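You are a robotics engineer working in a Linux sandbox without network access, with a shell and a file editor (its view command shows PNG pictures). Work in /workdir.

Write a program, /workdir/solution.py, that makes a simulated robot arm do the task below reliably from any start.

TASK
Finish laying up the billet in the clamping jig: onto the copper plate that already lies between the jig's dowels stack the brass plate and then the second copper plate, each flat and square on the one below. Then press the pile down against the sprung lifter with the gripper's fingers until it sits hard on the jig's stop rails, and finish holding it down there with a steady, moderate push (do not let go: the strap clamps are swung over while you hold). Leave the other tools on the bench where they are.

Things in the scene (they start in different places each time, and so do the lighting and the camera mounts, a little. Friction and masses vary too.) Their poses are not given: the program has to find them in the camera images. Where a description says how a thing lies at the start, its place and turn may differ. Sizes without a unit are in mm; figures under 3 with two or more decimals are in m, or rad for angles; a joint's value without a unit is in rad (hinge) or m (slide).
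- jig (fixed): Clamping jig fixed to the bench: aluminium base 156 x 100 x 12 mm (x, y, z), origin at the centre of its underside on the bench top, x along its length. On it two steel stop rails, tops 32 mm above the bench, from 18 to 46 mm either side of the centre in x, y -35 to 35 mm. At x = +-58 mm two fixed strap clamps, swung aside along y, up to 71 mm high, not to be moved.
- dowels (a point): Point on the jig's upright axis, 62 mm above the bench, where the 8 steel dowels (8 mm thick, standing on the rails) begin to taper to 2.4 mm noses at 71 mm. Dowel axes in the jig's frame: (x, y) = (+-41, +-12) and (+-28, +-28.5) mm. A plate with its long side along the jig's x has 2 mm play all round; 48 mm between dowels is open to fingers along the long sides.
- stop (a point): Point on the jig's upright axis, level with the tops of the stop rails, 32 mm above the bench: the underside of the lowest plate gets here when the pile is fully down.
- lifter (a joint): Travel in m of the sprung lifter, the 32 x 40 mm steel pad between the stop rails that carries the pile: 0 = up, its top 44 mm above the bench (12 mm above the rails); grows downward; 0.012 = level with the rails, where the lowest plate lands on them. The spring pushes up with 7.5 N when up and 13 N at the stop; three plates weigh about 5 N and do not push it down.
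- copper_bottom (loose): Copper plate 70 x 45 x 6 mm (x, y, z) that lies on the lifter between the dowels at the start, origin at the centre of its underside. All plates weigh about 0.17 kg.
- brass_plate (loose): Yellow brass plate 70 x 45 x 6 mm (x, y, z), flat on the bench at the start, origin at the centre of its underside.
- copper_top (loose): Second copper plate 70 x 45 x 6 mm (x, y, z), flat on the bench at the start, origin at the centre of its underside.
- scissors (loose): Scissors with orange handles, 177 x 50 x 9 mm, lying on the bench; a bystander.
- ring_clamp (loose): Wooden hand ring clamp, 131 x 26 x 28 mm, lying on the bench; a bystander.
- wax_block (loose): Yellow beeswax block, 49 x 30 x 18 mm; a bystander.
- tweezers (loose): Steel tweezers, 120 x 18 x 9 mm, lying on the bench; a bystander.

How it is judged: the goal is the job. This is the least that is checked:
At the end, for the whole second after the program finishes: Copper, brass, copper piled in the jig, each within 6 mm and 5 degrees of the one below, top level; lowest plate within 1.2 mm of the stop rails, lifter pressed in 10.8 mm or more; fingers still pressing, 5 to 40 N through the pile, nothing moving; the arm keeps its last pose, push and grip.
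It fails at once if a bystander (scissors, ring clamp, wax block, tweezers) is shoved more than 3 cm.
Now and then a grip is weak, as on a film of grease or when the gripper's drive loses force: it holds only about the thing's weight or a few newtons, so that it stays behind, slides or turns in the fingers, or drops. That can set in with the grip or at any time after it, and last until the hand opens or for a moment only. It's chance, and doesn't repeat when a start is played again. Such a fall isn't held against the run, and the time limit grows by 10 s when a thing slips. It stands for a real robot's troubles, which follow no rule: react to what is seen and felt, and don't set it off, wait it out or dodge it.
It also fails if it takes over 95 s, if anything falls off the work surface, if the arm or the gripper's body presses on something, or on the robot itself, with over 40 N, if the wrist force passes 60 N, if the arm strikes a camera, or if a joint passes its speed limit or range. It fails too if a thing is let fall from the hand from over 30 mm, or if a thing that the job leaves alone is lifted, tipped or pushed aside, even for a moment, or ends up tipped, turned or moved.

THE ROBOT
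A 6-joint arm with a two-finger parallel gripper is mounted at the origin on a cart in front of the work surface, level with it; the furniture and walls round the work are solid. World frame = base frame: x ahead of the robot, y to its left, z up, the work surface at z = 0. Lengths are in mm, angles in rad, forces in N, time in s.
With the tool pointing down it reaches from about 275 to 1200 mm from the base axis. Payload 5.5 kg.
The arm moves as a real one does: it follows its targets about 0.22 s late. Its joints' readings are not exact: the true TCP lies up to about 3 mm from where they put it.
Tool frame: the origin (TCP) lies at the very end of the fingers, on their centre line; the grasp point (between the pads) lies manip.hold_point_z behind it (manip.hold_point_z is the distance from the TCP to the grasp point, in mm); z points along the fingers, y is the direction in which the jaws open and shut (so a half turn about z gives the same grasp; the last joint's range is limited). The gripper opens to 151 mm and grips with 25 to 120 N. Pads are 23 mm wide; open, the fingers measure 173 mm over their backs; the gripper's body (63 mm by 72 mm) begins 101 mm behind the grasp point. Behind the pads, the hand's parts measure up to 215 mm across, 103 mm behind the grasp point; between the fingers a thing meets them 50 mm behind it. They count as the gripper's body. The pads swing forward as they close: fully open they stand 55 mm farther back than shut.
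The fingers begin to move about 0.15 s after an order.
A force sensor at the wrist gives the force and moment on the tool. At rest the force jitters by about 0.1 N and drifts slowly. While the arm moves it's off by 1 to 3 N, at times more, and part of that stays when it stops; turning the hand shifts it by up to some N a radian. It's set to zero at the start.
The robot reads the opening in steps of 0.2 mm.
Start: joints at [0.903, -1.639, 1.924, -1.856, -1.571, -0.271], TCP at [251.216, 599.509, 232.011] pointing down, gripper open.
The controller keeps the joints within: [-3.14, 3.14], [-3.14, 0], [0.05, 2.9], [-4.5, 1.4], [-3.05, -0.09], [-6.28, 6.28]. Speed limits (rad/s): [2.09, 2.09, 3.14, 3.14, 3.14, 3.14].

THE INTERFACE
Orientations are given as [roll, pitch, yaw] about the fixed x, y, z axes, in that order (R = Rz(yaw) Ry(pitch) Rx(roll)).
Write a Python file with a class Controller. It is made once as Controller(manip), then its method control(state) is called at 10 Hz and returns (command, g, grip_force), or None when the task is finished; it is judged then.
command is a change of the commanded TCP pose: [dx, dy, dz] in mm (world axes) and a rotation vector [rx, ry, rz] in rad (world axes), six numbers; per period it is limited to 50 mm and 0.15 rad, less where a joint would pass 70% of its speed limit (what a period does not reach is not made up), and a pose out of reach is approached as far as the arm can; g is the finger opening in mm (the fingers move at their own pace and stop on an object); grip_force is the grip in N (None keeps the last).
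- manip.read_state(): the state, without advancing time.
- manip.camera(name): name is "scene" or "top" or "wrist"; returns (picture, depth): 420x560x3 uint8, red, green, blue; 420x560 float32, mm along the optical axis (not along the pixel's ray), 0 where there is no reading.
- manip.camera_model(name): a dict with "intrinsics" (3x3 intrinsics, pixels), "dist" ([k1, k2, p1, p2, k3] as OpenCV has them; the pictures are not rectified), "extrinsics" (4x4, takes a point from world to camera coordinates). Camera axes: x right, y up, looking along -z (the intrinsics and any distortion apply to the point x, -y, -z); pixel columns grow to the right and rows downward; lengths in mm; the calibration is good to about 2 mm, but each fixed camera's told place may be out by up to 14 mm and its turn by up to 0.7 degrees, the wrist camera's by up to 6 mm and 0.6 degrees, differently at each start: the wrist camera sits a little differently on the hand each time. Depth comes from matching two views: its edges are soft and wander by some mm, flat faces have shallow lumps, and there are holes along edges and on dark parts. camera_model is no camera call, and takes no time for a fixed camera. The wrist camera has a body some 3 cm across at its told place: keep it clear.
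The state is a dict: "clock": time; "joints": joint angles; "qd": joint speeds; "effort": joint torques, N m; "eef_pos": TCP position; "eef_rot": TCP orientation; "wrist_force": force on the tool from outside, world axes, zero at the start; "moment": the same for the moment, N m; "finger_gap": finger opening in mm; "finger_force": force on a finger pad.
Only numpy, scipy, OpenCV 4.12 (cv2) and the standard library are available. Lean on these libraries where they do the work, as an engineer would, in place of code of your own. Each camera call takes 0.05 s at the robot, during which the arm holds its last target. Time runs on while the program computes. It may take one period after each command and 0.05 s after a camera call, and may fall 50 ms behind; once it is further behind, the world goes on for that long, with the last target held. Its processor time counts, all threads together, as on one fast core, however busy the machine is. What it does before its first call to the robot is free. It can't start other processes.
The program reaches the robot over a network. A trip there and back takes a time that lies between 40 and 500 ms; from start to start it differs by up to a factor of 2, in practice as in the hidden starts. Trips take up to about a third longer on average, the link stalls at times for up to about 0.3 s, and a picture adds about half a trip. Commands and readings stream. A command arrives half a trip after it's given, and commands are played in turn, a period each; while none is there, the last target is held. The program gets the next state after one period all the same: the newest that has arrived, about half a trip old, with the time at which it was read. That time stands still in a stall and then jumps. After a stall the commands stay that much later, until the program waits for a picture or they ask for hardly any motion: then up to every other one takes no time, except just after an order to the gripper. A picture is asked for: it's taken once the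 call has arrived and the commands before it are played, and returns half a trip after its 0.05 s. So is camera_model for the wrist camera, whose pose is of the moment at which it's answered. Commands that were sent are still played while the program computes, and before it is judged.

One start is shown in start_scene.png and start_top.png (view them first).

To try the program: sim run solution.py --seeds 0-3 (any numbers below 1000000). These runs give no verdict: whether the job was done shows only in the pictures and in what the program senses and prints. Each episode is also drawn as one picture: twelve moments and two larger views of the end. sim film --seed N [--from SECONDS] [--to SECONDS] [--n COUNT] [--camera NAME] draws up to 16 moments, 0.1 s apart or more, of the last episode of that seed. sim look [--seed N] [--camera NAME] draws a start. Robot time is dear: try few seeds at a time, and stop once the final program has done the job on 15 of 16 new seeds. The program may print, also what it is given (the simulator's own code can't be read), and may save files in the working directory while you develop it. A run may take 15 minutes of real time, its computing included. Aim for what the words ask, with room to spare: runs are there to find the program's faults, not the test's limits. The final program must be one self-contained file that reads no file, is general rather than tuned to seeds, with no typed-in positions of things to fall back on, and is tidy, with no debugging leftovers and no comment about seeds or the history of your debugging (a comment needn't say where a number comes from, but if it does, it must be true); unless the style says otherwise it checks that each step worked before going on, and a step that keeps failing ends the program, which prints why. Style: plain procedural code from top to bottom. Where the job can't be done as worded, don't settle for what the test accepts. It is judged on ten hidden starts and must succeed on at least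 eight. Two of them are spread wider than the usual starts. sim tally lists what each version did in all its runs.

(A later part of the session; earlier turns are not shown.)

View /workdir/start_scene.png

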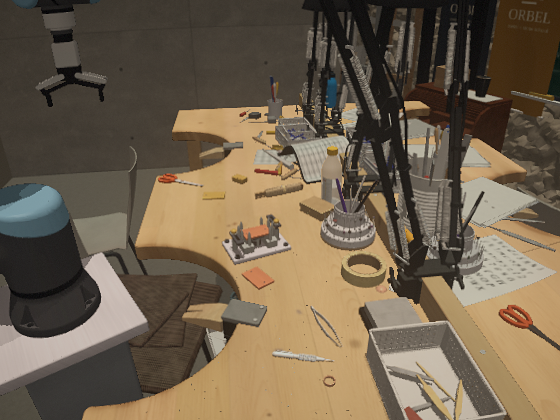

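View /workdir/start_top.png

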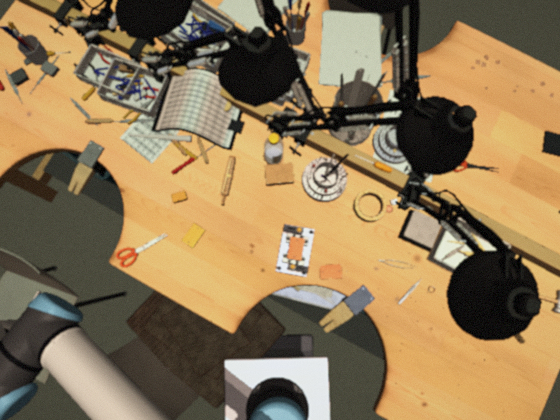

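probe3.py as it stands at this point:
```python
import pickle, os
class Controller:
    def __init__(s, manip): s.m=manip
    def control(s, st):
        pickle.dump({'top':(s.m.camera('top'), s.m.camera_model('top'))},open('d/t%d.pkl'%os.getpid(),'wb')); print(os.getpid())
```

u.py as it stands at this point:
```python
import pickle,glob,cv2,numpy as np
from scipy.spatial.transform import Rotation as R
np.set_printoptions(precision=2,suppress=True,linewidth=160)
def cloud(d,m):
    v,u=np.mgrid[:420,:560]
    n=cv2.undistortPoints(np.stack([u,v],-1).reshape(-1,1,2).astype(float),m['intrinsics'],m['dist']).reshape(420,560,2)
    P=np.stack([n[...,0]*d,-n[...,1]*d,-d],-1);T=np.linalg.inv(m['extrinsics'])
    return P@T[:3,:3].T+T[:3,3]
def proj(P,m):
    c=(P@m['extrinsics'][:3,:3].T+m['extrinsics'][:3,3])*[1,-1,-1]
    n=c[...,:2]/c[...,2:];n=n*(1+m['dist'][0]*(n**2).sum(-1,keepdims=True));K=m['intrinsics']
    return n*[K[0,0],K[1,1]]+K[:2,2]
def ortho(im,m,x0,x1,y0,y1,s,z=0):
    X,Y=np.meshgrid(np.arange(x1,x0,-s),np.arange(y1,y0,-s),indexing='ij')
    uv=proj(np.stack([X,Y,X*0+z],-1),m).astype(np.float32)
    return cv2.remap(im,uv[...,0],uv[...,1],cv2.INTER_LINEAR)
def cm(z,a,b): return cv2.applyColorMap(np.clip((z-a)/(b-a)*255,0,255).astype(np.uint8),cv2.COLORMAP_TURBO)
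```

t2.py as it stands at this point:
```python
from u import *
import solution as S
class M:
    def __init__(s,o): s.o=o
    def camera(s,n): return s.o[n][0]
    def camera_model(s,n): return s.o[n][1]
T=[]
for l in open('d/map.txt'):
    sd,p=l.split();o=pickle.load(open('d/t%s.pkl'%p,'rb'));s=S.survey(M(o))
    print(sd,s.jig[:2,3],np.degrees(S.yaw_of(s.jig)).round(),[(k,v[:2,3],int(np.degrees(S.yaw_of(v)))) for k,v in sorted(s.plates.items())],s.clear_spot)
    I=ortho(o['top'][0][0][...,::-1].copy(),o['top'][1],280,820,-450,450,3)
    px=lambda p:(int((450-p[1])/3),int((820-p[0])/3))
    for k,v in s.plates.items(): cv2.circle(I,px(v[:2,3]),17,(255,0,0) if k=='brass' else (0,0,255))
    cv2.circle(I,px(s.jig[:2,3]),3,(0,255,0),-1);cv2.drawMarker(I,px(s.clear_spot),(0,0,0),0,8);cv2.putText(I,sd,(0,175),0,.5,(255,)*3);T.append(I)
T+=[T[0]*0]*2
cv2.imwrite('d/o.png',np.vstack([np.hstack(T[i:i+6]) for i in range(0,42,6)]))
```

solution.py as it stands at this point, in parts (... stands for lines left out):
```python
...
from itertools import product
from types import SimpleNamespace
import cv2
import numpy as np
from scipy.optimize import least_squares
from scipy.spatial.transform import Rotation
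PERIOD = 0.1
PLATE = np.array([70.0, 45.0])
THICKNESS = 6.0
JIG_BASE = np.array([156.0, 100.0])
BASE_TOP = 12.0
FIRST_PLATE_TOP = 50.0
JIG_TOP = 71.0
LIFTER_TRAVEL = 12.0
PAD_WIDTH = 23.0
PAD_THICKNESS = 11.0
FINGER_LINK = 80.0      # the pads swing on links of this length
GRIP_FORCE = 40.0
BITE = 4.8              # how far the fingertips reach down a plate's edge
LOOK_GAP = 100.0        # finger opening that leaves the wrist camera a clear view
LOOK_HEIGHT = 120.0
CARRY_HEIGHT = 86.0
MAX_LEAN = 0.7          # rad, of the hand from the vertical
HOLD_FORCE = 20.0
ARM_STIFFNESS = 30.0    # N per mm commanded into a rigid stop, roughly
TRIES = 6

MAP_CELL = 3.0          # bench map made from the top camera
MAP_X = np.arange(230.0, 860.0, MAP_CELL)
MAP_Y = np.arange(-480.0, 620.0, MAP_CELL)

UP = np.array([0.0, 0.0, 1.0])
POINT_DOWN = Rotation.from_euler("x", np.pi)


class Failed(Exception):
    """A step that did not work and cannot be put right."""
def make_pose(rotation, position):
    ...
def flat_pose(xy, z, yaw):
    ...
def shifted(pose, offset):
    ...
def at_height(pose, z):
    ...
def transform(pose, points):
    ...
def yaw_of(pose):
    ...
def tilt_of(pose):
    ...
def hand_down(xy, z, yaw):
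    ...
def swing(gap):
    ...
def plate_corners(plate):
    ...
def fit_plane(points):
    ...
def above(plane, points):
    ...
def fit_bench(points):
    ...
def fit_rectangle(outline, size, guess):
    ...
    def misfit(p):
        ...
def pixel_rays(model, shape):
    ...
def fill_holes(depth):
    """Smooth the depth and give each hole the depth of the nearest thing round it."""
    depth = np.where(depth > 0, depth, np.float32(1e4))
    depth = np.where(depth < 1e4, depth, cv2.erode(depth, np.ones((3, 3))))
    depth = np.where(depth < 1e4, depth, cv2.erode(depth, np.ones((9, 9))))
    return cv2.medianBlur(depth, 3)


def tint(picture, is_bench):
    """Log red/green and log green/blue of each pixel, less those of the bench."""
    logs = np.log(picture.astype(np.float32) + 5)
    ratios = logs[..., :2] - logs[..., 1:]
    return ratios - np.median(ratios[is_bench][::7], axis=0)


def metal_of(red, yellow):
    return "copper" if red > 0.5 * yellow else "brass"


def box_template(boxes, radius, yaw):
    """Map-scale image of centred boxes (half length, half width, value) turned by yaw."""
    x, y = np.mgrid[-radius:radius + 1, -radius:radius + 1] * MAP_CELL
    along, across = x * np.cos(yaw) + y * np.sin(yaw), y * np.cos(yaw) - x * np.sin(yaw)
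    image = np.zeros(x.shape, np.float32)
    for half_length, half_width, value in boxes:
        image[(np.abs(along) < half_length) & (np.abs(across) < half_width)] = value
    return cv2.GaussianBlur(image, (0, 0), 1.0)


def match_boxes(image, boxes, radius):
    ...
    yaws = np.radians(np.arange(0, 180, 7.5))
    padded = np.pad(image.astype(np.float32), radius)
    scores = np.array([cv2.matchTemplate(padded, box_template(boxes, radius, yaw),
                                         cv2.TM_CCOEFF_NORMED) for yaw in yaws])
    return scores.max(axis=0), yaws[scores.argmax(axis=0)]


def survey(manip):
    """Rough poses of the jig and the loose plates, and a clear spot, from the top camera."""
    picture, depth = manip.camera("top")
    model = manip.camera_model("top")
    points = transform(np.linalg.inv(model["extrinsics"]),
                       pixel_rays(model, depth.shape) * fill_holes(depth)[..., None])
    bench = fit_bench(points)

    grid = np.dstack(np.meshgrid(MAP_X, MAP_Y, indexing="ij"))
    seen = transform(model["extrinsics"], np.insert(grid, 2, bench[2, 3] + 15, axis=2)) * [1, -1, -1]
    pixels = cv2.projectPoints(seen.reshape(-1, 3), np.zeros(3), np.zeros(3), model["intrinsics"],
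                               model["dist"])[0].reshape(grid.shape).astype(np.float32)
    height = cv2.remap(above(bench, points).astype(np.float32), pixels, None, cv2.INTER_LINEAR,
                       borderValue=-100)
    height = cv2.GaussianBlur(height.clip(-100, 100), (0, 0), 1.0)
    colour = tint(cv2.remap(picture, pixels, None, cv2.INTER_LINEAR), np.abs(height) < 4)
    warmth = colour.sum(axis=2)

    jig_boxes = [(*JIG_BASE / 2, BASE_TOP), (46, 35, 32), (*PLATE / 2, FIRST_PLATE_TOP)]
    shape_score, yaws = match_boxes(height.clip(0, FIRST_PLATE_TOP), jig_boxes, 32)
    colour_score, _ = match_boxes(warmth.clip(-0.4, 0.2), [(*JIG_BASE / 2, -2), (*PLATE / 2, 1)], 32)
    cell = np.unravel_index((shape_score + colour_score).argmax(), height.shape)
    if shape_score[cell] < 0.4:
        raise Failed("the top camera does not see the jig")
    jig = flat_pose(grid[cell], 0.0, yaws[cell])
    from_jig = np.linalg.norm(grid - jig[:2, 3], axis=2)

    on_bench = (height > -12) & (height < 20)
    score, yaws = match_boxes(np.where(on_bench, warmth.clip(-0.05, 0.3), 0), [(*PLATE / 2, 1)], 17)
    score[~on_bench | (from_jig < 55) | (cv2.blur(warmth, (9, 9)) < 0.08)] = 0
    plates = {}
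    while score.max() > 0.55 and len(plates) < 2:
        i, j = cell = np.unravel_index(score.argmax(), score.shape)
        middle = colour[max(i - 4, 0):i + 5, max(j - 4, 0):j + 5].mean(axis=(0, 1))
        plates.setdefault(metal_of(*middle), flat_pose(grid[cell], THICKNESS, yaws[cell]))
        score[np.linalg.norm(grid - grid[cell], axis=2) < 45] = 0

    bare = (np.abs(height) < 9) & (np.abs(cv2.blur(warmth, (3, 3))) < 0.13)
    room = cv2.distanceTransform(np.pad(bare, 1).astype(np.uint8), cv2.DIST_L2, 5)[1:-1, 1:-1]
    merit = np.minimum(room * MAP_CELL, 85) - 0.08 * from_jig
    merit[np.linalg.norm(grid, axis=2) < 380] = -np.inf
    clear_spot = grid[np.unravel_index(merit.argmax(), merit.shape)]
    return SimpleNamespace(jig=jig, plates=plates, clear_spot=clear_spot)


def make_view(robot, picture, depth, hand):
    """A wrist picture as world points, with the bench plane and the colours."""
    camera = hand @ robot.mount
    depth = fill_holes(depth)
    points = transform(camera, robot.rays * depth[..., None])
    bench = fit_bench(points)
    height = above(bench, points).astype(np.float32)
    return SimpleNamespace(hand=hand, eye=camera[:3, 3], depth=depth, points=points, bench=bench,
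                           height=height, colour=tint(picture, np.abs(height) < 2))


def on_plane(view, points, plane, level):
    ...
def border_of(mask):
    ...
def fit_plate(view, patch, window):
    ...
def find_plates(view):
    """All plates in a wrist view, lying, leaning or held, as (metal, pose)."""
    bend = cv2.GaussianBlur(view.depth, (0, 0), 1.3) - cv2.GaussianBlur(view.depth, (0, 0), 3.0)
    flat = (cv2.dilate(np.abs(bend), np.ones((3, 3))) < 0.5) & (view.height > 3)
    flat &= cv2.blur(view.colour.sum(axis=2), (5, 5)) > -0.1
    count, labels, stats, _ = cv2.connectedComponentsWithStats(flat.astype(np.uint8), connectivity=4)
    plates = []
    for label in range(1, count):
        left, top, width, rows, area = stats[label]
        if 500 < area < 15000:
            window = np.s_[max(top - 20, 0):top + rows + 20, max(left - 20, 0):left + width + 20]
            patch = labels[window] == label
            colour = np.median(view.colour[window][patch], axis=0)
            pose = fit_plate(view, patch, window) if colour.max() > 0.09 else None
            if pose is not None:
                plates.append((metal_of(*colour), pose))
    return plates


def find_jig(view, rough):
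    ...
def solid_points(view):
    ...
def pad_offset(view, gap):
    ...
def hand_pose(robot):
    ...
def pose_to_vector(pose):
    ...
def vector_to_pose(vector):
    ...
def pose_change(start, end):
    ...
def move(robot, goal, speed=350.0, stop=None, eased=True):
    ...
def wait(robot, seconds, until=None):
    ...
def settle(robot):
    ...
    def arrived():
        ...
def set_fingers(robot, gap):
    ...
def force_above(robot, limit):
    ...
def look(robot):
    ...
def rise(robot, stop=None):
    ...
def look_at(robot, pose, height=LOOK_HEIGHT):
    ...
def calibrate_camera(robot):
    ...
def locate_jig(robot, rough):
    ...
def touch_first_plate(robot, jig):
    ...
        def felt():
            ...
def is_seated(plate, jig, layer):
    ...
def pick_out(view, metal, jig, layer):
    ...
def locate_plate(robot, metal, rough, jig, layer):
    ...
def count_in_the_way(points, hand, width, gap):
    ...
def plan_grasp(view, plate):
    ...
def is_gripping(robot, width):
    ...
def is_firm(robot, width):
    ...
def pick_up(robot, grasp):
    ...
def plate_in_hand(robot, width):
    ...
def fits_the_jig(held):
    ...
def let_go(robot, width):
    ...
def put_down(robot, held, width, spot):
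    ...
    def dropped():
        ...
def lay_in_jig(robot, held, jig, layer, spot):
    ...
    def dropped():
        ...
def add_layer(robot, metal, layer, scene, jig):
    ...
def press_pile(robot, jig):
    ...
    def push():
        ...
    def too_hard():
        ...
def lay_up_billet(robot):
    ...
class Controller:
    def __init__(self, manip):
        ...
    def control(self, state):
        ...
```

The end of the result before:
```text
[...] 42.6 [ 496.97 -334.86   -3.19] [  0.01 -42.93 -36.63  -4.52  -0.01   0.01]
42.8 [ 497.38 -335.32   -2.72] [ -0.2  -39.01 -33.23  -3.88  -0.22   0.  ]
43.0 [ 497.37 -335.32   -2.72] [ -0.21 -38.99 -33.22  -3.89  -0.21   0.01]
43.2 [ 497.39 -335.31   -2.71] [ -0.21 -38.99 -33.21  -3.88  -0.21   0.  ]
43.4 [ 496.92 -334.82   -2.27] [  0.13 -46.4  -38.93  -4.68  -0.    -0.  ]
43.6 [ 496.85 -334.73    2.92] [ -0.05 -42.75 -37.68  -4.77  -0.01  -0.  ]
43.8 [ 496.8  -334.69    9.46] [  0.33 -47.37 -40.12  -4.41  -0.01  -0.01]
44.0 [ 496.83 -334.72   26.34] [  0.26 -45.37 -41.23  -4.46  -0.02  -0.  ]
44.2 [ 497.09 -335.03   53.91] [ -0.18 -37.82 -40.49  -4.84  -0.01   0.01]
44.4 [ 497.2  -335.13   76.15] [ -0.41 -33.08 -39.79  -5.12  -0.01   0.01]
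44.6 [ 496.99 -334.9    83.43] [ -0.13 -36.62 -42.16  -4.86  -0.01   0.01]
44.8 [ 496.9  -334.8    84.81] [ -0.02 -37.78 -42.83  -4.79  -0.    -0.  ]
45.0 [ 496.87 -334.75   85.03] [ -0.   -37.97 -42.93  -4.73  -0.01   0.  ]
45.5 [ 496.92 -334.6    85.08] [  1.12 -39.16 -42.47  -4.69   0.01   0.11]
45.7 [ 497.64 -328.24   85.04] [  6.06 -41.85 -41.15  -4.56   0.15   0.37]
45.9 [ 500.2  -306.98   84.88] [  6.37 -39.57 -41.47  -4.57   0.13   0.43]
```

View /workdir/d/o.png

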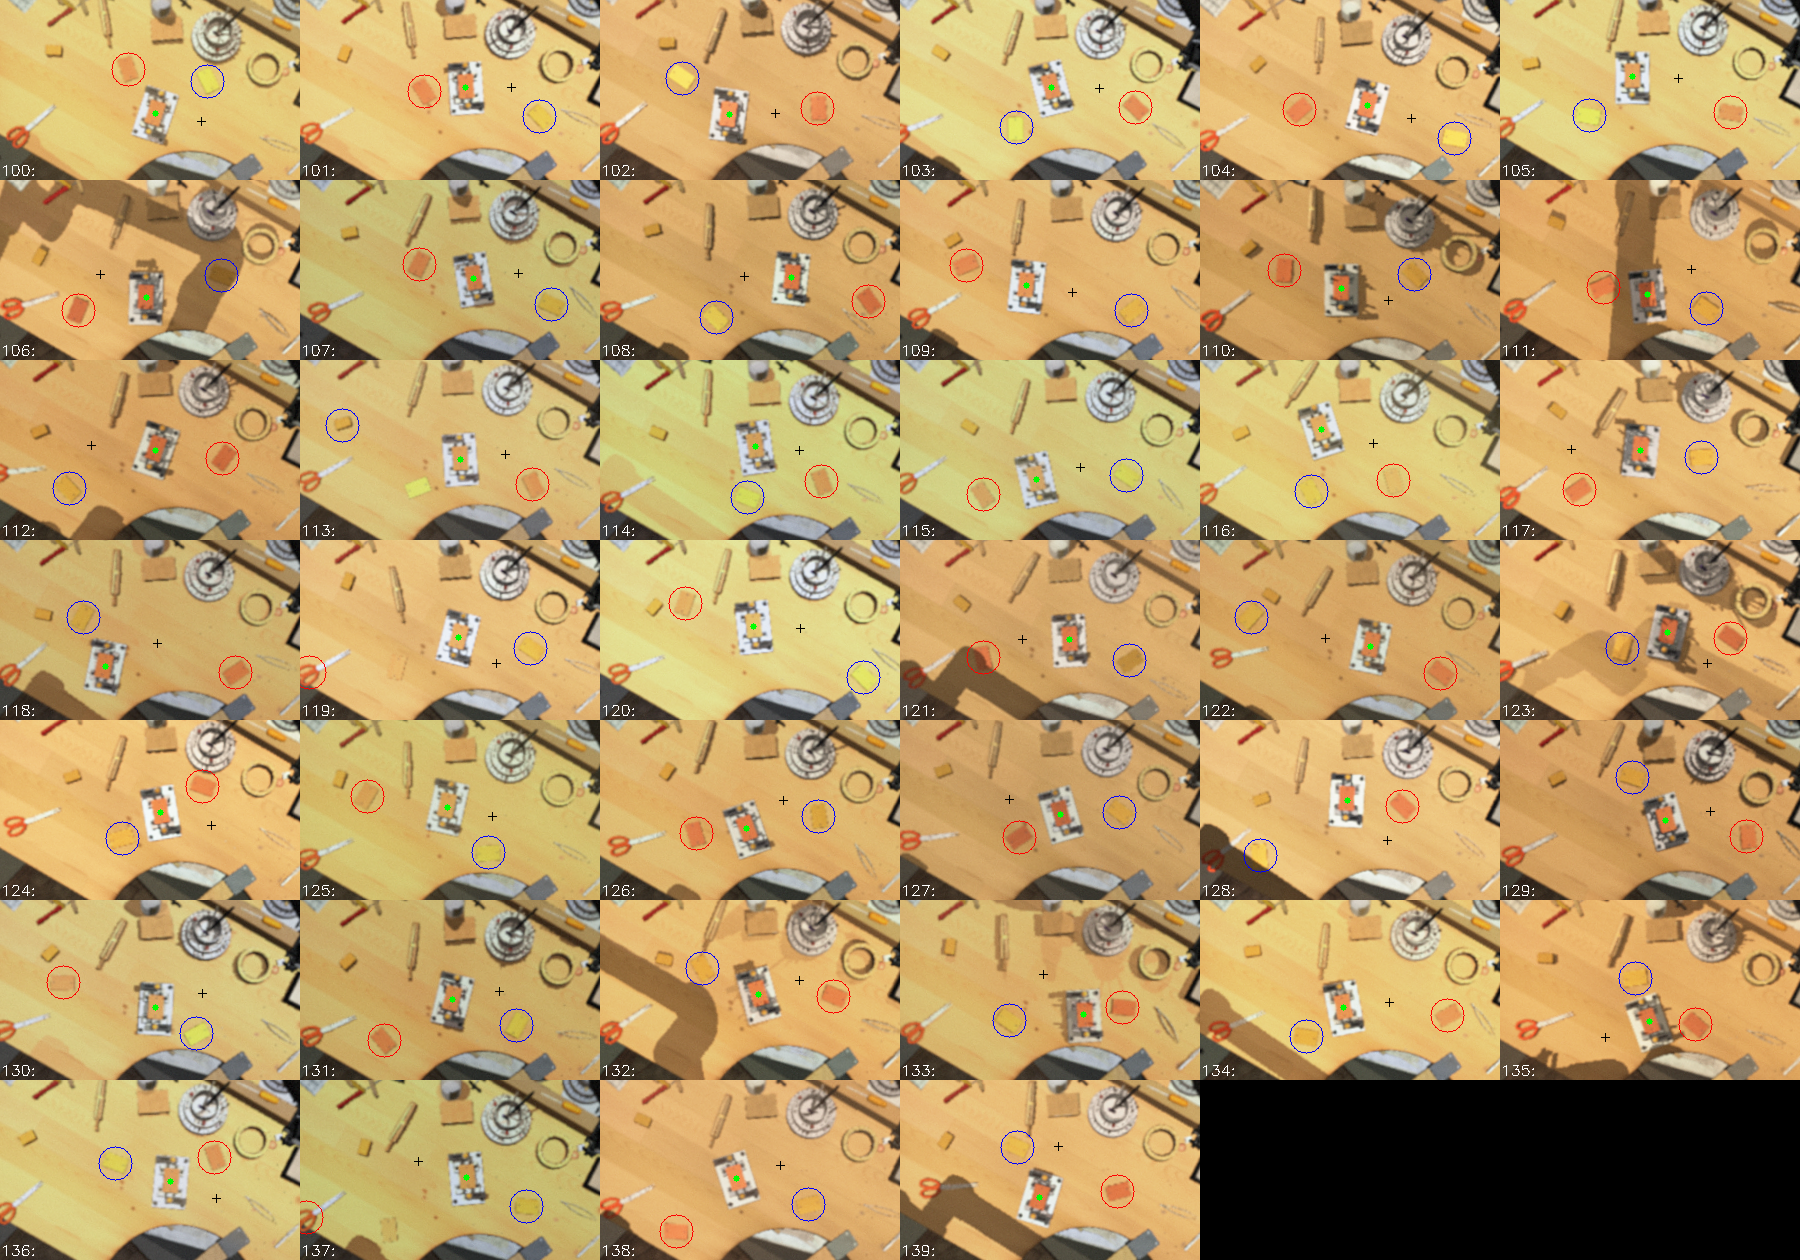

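```bash
cd /workdir; cat > probe3.py <<'E'
import pickle, os
class Controller:
    def __init__(s, manip): s.m=manip
    def control(s, st):
        pickle.dump({n:(s.m.camera(n), s.m.camera_model(n)) for n in ('top','scene')},open('d/t%d.pkl'%os.getpid(),'wb')); print(os.getpid())
E
sim run probe3.py --seeds 100-159 | grep -E '^seed|^ +[0-9]+$' | paste - - | awk '{print $2,$NF}' | tr -d : > d/map.txt
cat > v6.py <<'E'
from u import *
import solution as S,sys
mp=dict(l.split() for l in open('d/map.txt'));rows=[]
for sd in sys.argv[1:]:
    o=pickle.load(open('d/t%s.pkl'%mp[sd],'rb'));r=[]
    for n in('top','scene'):
        (im,d),m=o[n];P=cloud(S.fill_holes(d),m);b=S.fit_bench(P);H=S.above(b,P).astype(np.float32)
        I=ortho(im,m,250,850,-400,500,3,b[2,3]+6);H=ortho(H,m,250,850,-400,500,3,b[2,3]+6)
        c=S.tint(I,abs(H)<4)
        r+=[I[...,::-1],cm(c.sum(2),-.4,.4),cm(cv2.GaussianBlur(H,(0,0),1.5),-8,16)]
    rows.append(np.hstack(r))
cv2.imwrite('d/o.png',np.vstack(rows))
E
python3 v6.py 113 119 137 116 123 111 102
```

View /workdir/d/o.png

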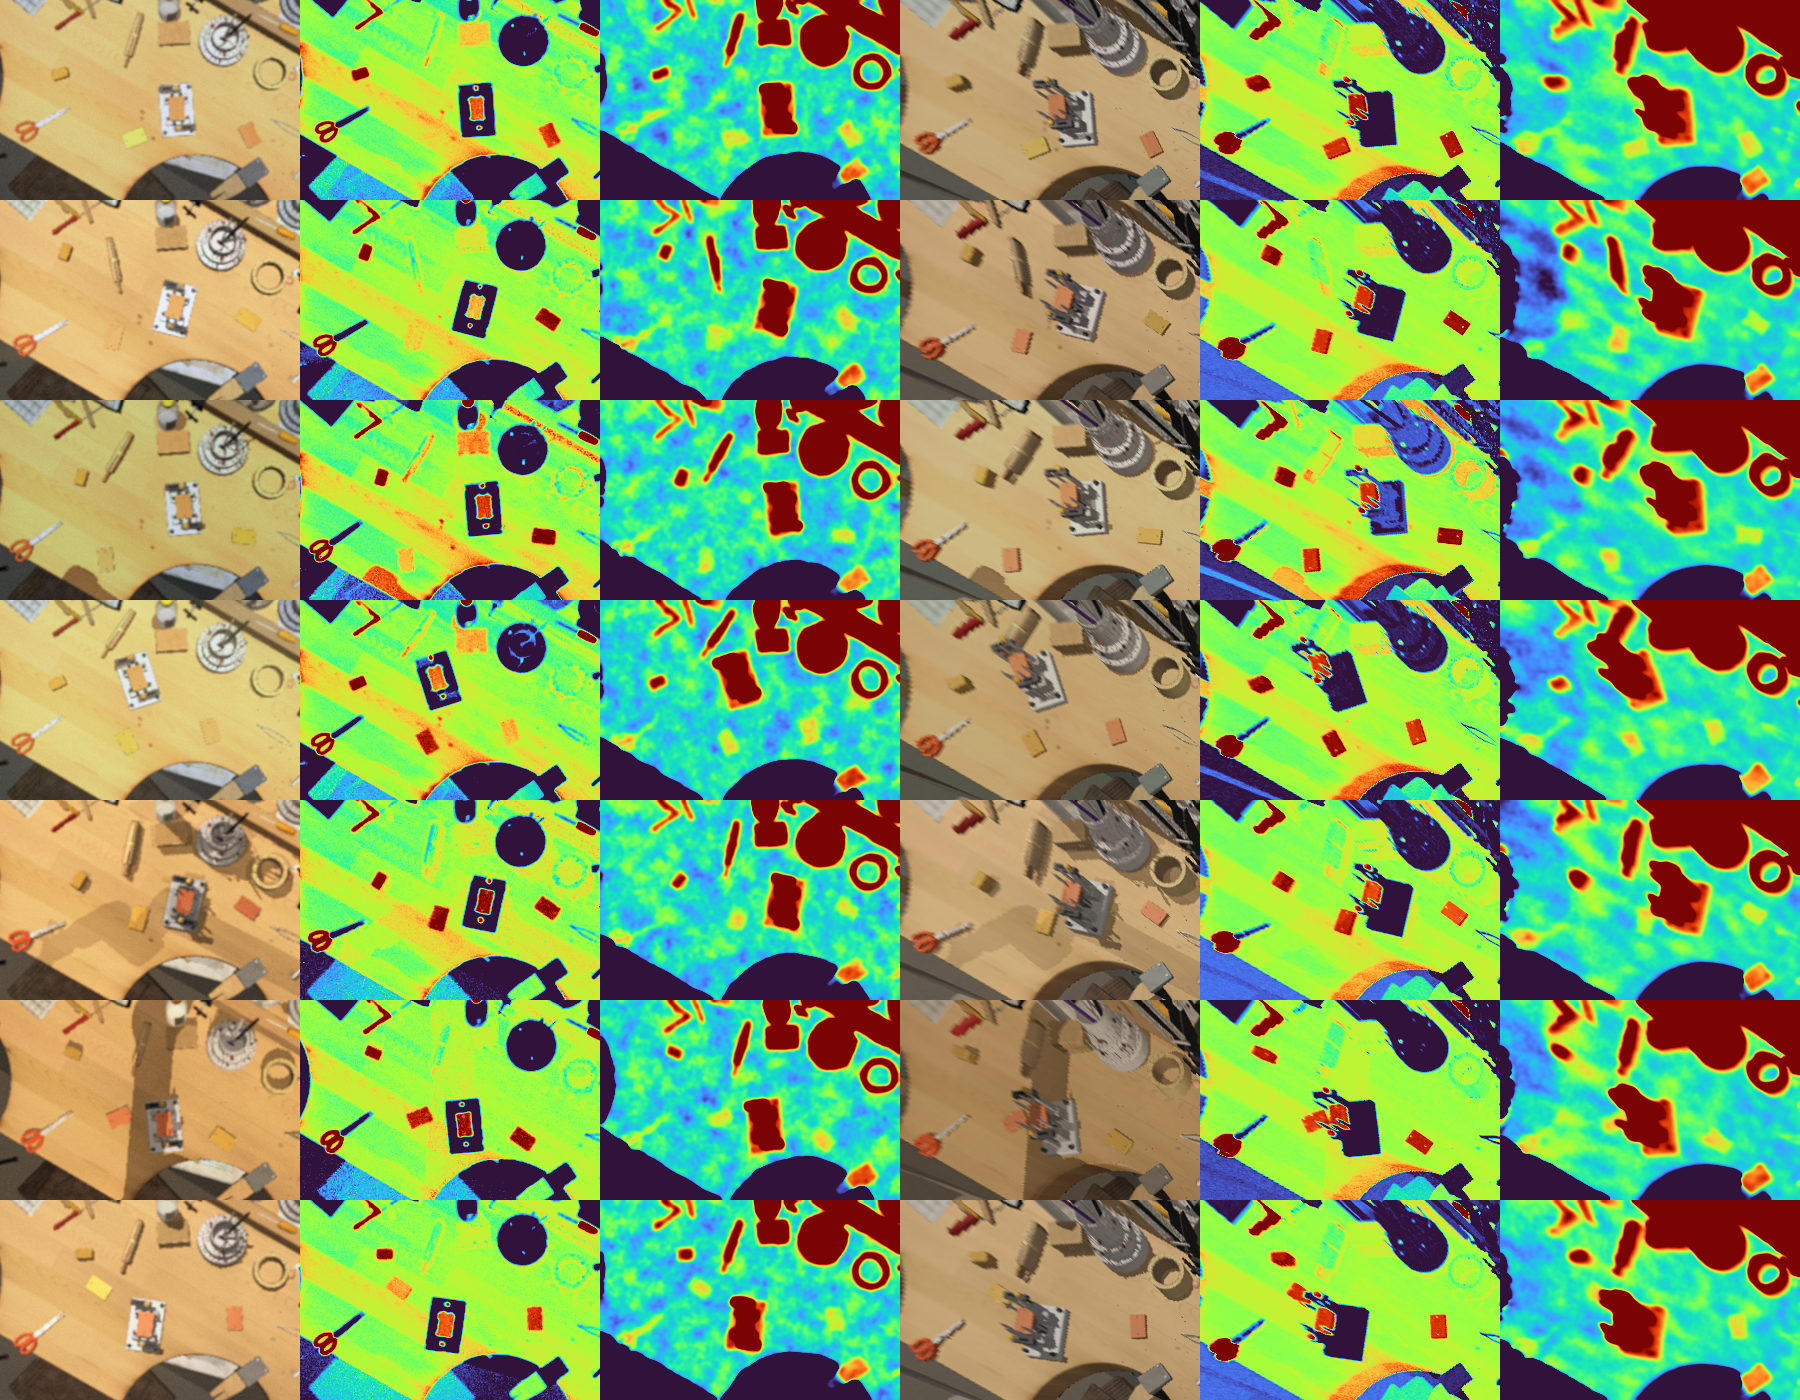

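```bash
cd /workdir; python3 - <<'E'
s=open('solution.py').read()
def rep(a,b):
    global s
    assert s.count(a)==1,a
    s=s.replace(a,b)
def between(a,b,new):
    global s
    i=s.index(a);j=s.index(b,i);s=s[:i]+new+s[j:]
between("def tint(","def box_template",'''def tint(picture, is_bench):
    """Hue and warmth of each pixel against the bench's.

    Hue is positive for copper and negative for brass, in shade or glare; wood and grey have none.
    Warmth is negative for grey.
    """
    logs = np.log(picture.astype(np.float32) + 5)
    ratios = logs[..., :2] - logs[..., 1:]
    ratios -= np.median(ratios[is_bench][::7], axis=0)
    return ratios[..., 0] - 0.5 * ratios[..., 1], ratios.sum(axis=2)


''')
between("def survey(","def make_view",'''def map_bench(manip, name):
    """Height, hue and warmth over the map's cells, as a fixed camera sees them."""
    picture, depth = manip.camera(name)
    model = manip.camera_model(name)
    points = transform(np.linalg.inv(model["extrinsics"]),
                       pixel_rays(model, depth.shape) * fill_holes(depth)[..., None])
    bench = fit_bench(points)

    cells = np.insert(MAP, 2, 0.0, axis=2)
    cells[..., 2] = THICKNESS - above(bench, cells)
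    seen = (transform(model["extrinsics"], cells) * [1, -1, -1]).reshape(-1, 3)
    pixels = cv2.projectPoints(seen, np.zeros(3), np.zeros(3), model["intrinsics"], model["dist"])[0]
    pixels = pixels.reshape(MAP.shape).astype(np.float32)
    height = cv2.remap(above(bench, points).astype(np.float32), pixels, None, cv2.INTER_LINEAR,
                       borderValue=-100)
    height = cv2.GaussianBlur(height.clip(-100, 100), (0, 0), 1.0)
    hue, warmth = tint(cv2.remap(picture, pixels, None, cv2.INTER_LINEAR), np.abs(height) < 4)
    return SimpleNamespace(height=height, hue=hue, warmth=warmth)


def best_cell(score):
    return np.unravel_index(score.argmax(), score.shape)


def distance_from(xy):
    return np.linalg.norm(MAP - xy, axis=2)


def rough_jig(top):
    steps = [(*JIG_BASE / 2, BASE_TOP), (46, 35, 32), (*PLATE / 2, FIRST_PLATE_TOP)]
    shape_score, yaws = match_boxes(top.height.clip(0, FIRST_PLATE_TOP), steps, 32)
    colour_score, _ = match_boxes(top.warmth.clip(-0.4, 0.2), [(*JIG_BASE / 2, -2), (*PLATE / 2, 1)], 32)
    cell = best_cell(shape_score + colour_score)
    if shape_score[cell] < 0.4:
        raise Failed("the top camera does not see the jig")
    return flat_pose(MAP[cell], 0.0, yaws[cell])


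def rough_plates(maps, metal):
    """Places on the bench that look like a plate of this metal, the likeliest first."""
    scores, yaws = [], []
    for seen in maps:
        low = (seen.height > -12) & (seen.height < 15)
        hue = np.where(low, (HUE_SIGN[metal] * seen.hue).clip(0, 0.15), 0)
        score, yaw = match_boxes(hue, [(*PLATE / 2, 1)], 17)
        scores.append(np.where(low & (cv2.blur(hue, (9, 9)) > 0.03), score, 0))
        yaws.append(yaw)
    score = np.max(scores, axis=0)
    places = []
    while score.max() > 0.5 and len(places) < 3:
        cell = best_cell(score)
        camera = np.argmax([each[cell] for each in scores])
        places.append(flat_pose(MAP[cell], THICKNESS, yaws[camera][cell]))
        score[distance_from(MAP[cell]) < 60] = 0
    return places


def clear_spot(top, jig):
    """A bare piece of bench near the jig."""
    bare = (np.abs(top.height) < 9) & (np.abs(cv2.blur(top.hue, (3, 3))) < 0.06) & (top.warmth > -0.25)
    room = cv2.distanceTransform(np.pad(bare, 1).astype(np.uint8), cv2.DIST_L2, 5)[1:-1, 1:-1]
    merit = np.minimum(room * MAP_CELL, 85) - 0.08 * distance_from(jig[:2, 3])
    return MAP[best_cell(np.where(distance_from((0, 0)) > 380, merit, -np.inf))]


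''')
rep('''MAP_CELL = 3.0          # bench map made from the top camera
MAP_X = np.arange(230.0, 860.0, MAP_CELL)
MAP_Y = np.arange(-480.0, 620.0, MAP_CELL)
''','''MAP_CELL = 3.0          # the fixed cameras' map covers the bench in front of the robot
MAP = np.dstack(np.mgrid[230:800:MAP_CELL, -480:560:MAP_CELL])
HUE_SIGN = {"copper": 1.0, "brass": -1.0}
''')
rep("""    return SimpleNamespace(hand=hand, eye=camera[:3, 3], depth=depth, points=points, bench=bench,
                           height=height, colour=tint(picture, np.abs(height) < 2))""",
"""    hue, _ = tint(picture, np.abs(height) < 2)
    return SimpleNamespace(hand=hand, eye=camera[:3, 3], depth=depth, points=points, bench=bench,
                           height=height, hue=hue)""")
rep("    flat &= cv2.blur(view.colour.sum(axis=2), (5, 5)) > -0.1\n","")
between("            colour = np.median(view.colour","    return plates\n",'''            hue = np.median(view.hue[window][patch])
            pose = fit_plate(view, patch, window) if abs(hue) > 0.05 else None
            if pose is not None:
                plates.append(("copper" if hue > 0 else "brass", pose))
''')
open('solution.py','w').write(s)
E
cat > t2.py <<'E'
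from u import *
import solution as S,time
class M:
    def __init__(s,o): s.o=o
    def camera(s,n): return s.o[n][0]
    def camera_model(s,n): return s.o[n][1]
T=[];bc=S.best_cell;sc=[]
def b(x): sc.append(round(float(x.max()),2));return bc(x)
S.best_cell=b
for l in open('d/map.txt'):
    sd,p=l.split();o=pickle.load(open('d/t%s.pkl'%p,'rb'));t=time.process_time();maps=[S.map_bench(M(o),n) for n in('top','scene')]
    j=S.rough_jig(maps[0]);cs=S.clear_spot(maps[0],j);print(sd,sc[0],end=' ')
    I=ortho(o['top'][0][0][...,::-1].copy(),o['top'][1],280,820,-450,450,4)
    px=lambda p:(int((450-p[1])/4),int((820-p[0])/4))
    for k in ('brass','copper'):
        sc.clear();pl=S.rough_plates(maps,k);print(k,sc,end=' ')
        for i,v in enumerate(pl): cv2.circle(I,px(v[:2,3]),14 if i==0 else 3,(255,0,0) if k=='brass' else (0,0,255))
    print('%.2f'%(time.process_time()-t));sc.clear()
    cv2.circle(I,px(j[:2,3]),3,(0,255,0),-1);cv2.drawMarker(I,px(cs),(0,0,0),0,8);cv2.putText(I,sd,(0,130),0,.5,(255,)*3);T.append(I)
T+=[T[0]*0]*4
cv2.imwrite('d/o.png',np.vstack([np.hstack(T[i:i+8]) for i in range(0,64,8)]))
E
python3 t2.py
```

View /workdir/d/o.png

```text
100 1.73 brass [0.97, 0.74, 0.69] copper [0.94, 0.81, 0.74] 0.32
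101 1.71 brass [0.97, 0.81, 0.74] copper [0.92, 0.89, 0.79] 0.29
102 1.73 brass [0.96, 0.53] copper [0.96, 0.87, 0.77] 0.30
103 1.71 brass [0.97, 0.67, 0.62] copper [0.96, 0.83, 0.79] 0.30
104 1.72 brass [0.96, 0.87, 0.67] copper [0.95, 0.84, 0.82] 0.29
105 1.72 brass [0.95, 0.73, 0.61] copper [0.96, 0.86, 0.78] 0.29
106 1.73 brass [0.97, 0.87, 0.62] copper [0.97, 0.83, 0.81] 0.30
107 1.74 brass [0.94, 0.7, 0.67] copper [0.88, 0.81, 0.78] 0.30
108 1.73 brass [0.97, 0.88, 0.85] copper [0.98, 0.87, 0.82] 0.30
109 1.74 brass [0.98, 0.76, 0.7] copper [0.97, 0.85, 0.81] 0.29
110 1.74 brass [0.97, 0.63, 0.51] copper [0.95, 0.83, 0.79] 0.29
111 1.77 brass [0.98, 0.56, 0.52] copper [0.93, 0.82, 0.71] 0.29
112 1.74 brass [0.96, 0.82, 0.7] copper [0.98, 0.79, 0.79] 0.29
113 1.74 brass [0.97, 0.72, 0.7] copper [0.96, 0.83, 0.81] 0.29
114 1.72 brass [0.98, 0.77, 0.72] copper [0.97, 0.78, 0.75] 0.29
115 1.74 brass [0.97, 0.69, 0.67] copper [0.98, 0.81, 0.79] 0.30
116 1.7 brass [0.98, 0.79, 0.73] copper [0.95, 0.88, 0.8] 0.31
117 1.74 brass [0.97, 0.87, 0.51] copper [0.96, 0.85, 0.84] 0.31
118 1.73 brass [0.96, 0.75, 0.74] copper [0.96, 0.87, 0.75] 0.32
119 1.76 brass [0.98, 0.71, 0.69] copper [0.94, 0.84, 0.81] 0.31
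120 1.73 brass [0.97, 0.75, 0.59] copper [0.94, 0.86, 0.8] 0.31
121 1.72 brass [0.95, 0.65, 0.53] copper [0.94, 0.82, 0.82] 0.31
122 1.75 brass [0.98, 0.78, 0.7] copper [0.98, 0.81, 0.79] 0.31
123 1.72 brass [0.96, 0.78, 0.58] copper [0.96, 0.86, 0.77] 0.31
124 1.72 brass [0.95, 0.81, 0.61] copper [0.95, 0.81, 0.81] 0.31
125 1.74 brass [0.98, 0.74, 0.68] copper [0.94, 0.84, 0.79] 0.30
126 1.76 brass [0.97, 0.74, 0.73] copper [0.96, 0.8, 0.75] 0.31
127 1.77 brass [0.98, 0.82, 0.6] copper [0.96, 0.8, 0.75] 0.31
128 1.71 brass [0.96, 0.76, 0.62] copper [0.97, 0.85, 0.83] 0.31
129 1.76 brass [0.98, 0.75, 0.73] copper [0.98, 0.85, 0.83] 0.32
130 1.71 brass [0.98, 0.7, 0.65] copper [0.96, 0.81, 0.75] 0.31
131 1.75 brass [0.98, 0.77, 0.72] copper [0.97, 0.87, 0.73] 0.31
132 1.76 brass [0.95, 0.83, 0.76] copper [0.97, 0.8, 0.8] 0.30
133 1.72 brass [0.97, 0.76, 0.7] copper [0.95, 0.88, 0.8] 0.30
134 1.7 brass [0.95, 0.74, 0.73] copper [0.98, 0.8, 0.79] 0.30
135 1.73 brass [0.98] copper [0.94, 0.81, 0.78] 0.30
136 1.76 brass [0.98, 0.85, 0.82] copper [0.98, 0.88, 0.8] 0.31
137 1.73 brass [0.97, 0.71, 0.7] copper [0.92, 0.86, 0.75] 0.31
138 1.75 brass [0.97, 0.87] copper [0.96, 0.83, 0.82] 0.31
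139 1.74 brass [0.98, 0.8, 0.72] copper [0.97, 0.8, 0.77] 0.31
140 1.74 brass [0.96, 0.71] copper [0.94, 0.83, 0.75] 0.30
141 1.72 brass [0.95, 0.8, 0.5] copper [0.97, 0.82, 0.81] 0.31
142 1.75 brass [0.96, 0.71, 0.7] copper [0.93, 0.84, 0.79] 0.31
143 1.77 brass [0.98, 0.85, 0.64] copper [0.98, 0.87, 0.8] 0.30
144 1.73 brass [0.96, 0.74, 0.61] copper [0.95, 0.81, 0.73] 0.30
145 1.71 brass [0.93, 0.75, 0.7] copper [0.96, 0.86, 0.78] 0.30
146 1.73 brass [0.96, 0.56] copper [0.97, 0.81, 0.8] 0.30
147 1.72 brass [0.98, 0.72, 0.71] copper [0.98, 0.82, 0.81] 0.30
148 1.73 brass [0.98, 0.81, 0.65] copper [0.97, 0.84, 0.82] 0.30
149 1.75 brass [0.97, 0.72, 0.67] copper [0.97, 0.83, 0.73] 0.31
150 1.75 brass [0.98, 0.72, 0.68] copper [0.85, 0.85, 0.77] 0.30
151 1.74 brass [0.97, 0.59, 0.54] copper [0.97, 0.79, 0.75] 0.30
152 1.76 brass [0.97, 0.74, 0.73] copper [0.94, 0.82, 0.78] 0.29
153 1.74 brass [0.98, 0.74, 0.58] copper [0.97, 0.83, 0.82] 0.31
154 1.72 brass [0.97, 0.7, 0.52] copper [0.95, 0.86, 0.8] 0.30
155 1.74 brass [0.95, 0.71, 0.68] copper [0.97, 0.78, 0.76] 0.30
156 1.74 brass [0.97, 0.84, 0.78] copper [0.98, 0.83, 0.79] 0.31
157 1.73 brass [0.98, 0.65, 0.61] copper [0.97, 0.83, 0.82] 0.30
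158 1.67 brass [0.97, 0.81] copper [0.96, 0.82, 0.81] 0.30
159 1.72 brass [0.97, 0.76, 0.7] copper [0.98, 0.85, 0.81] 0.30
```

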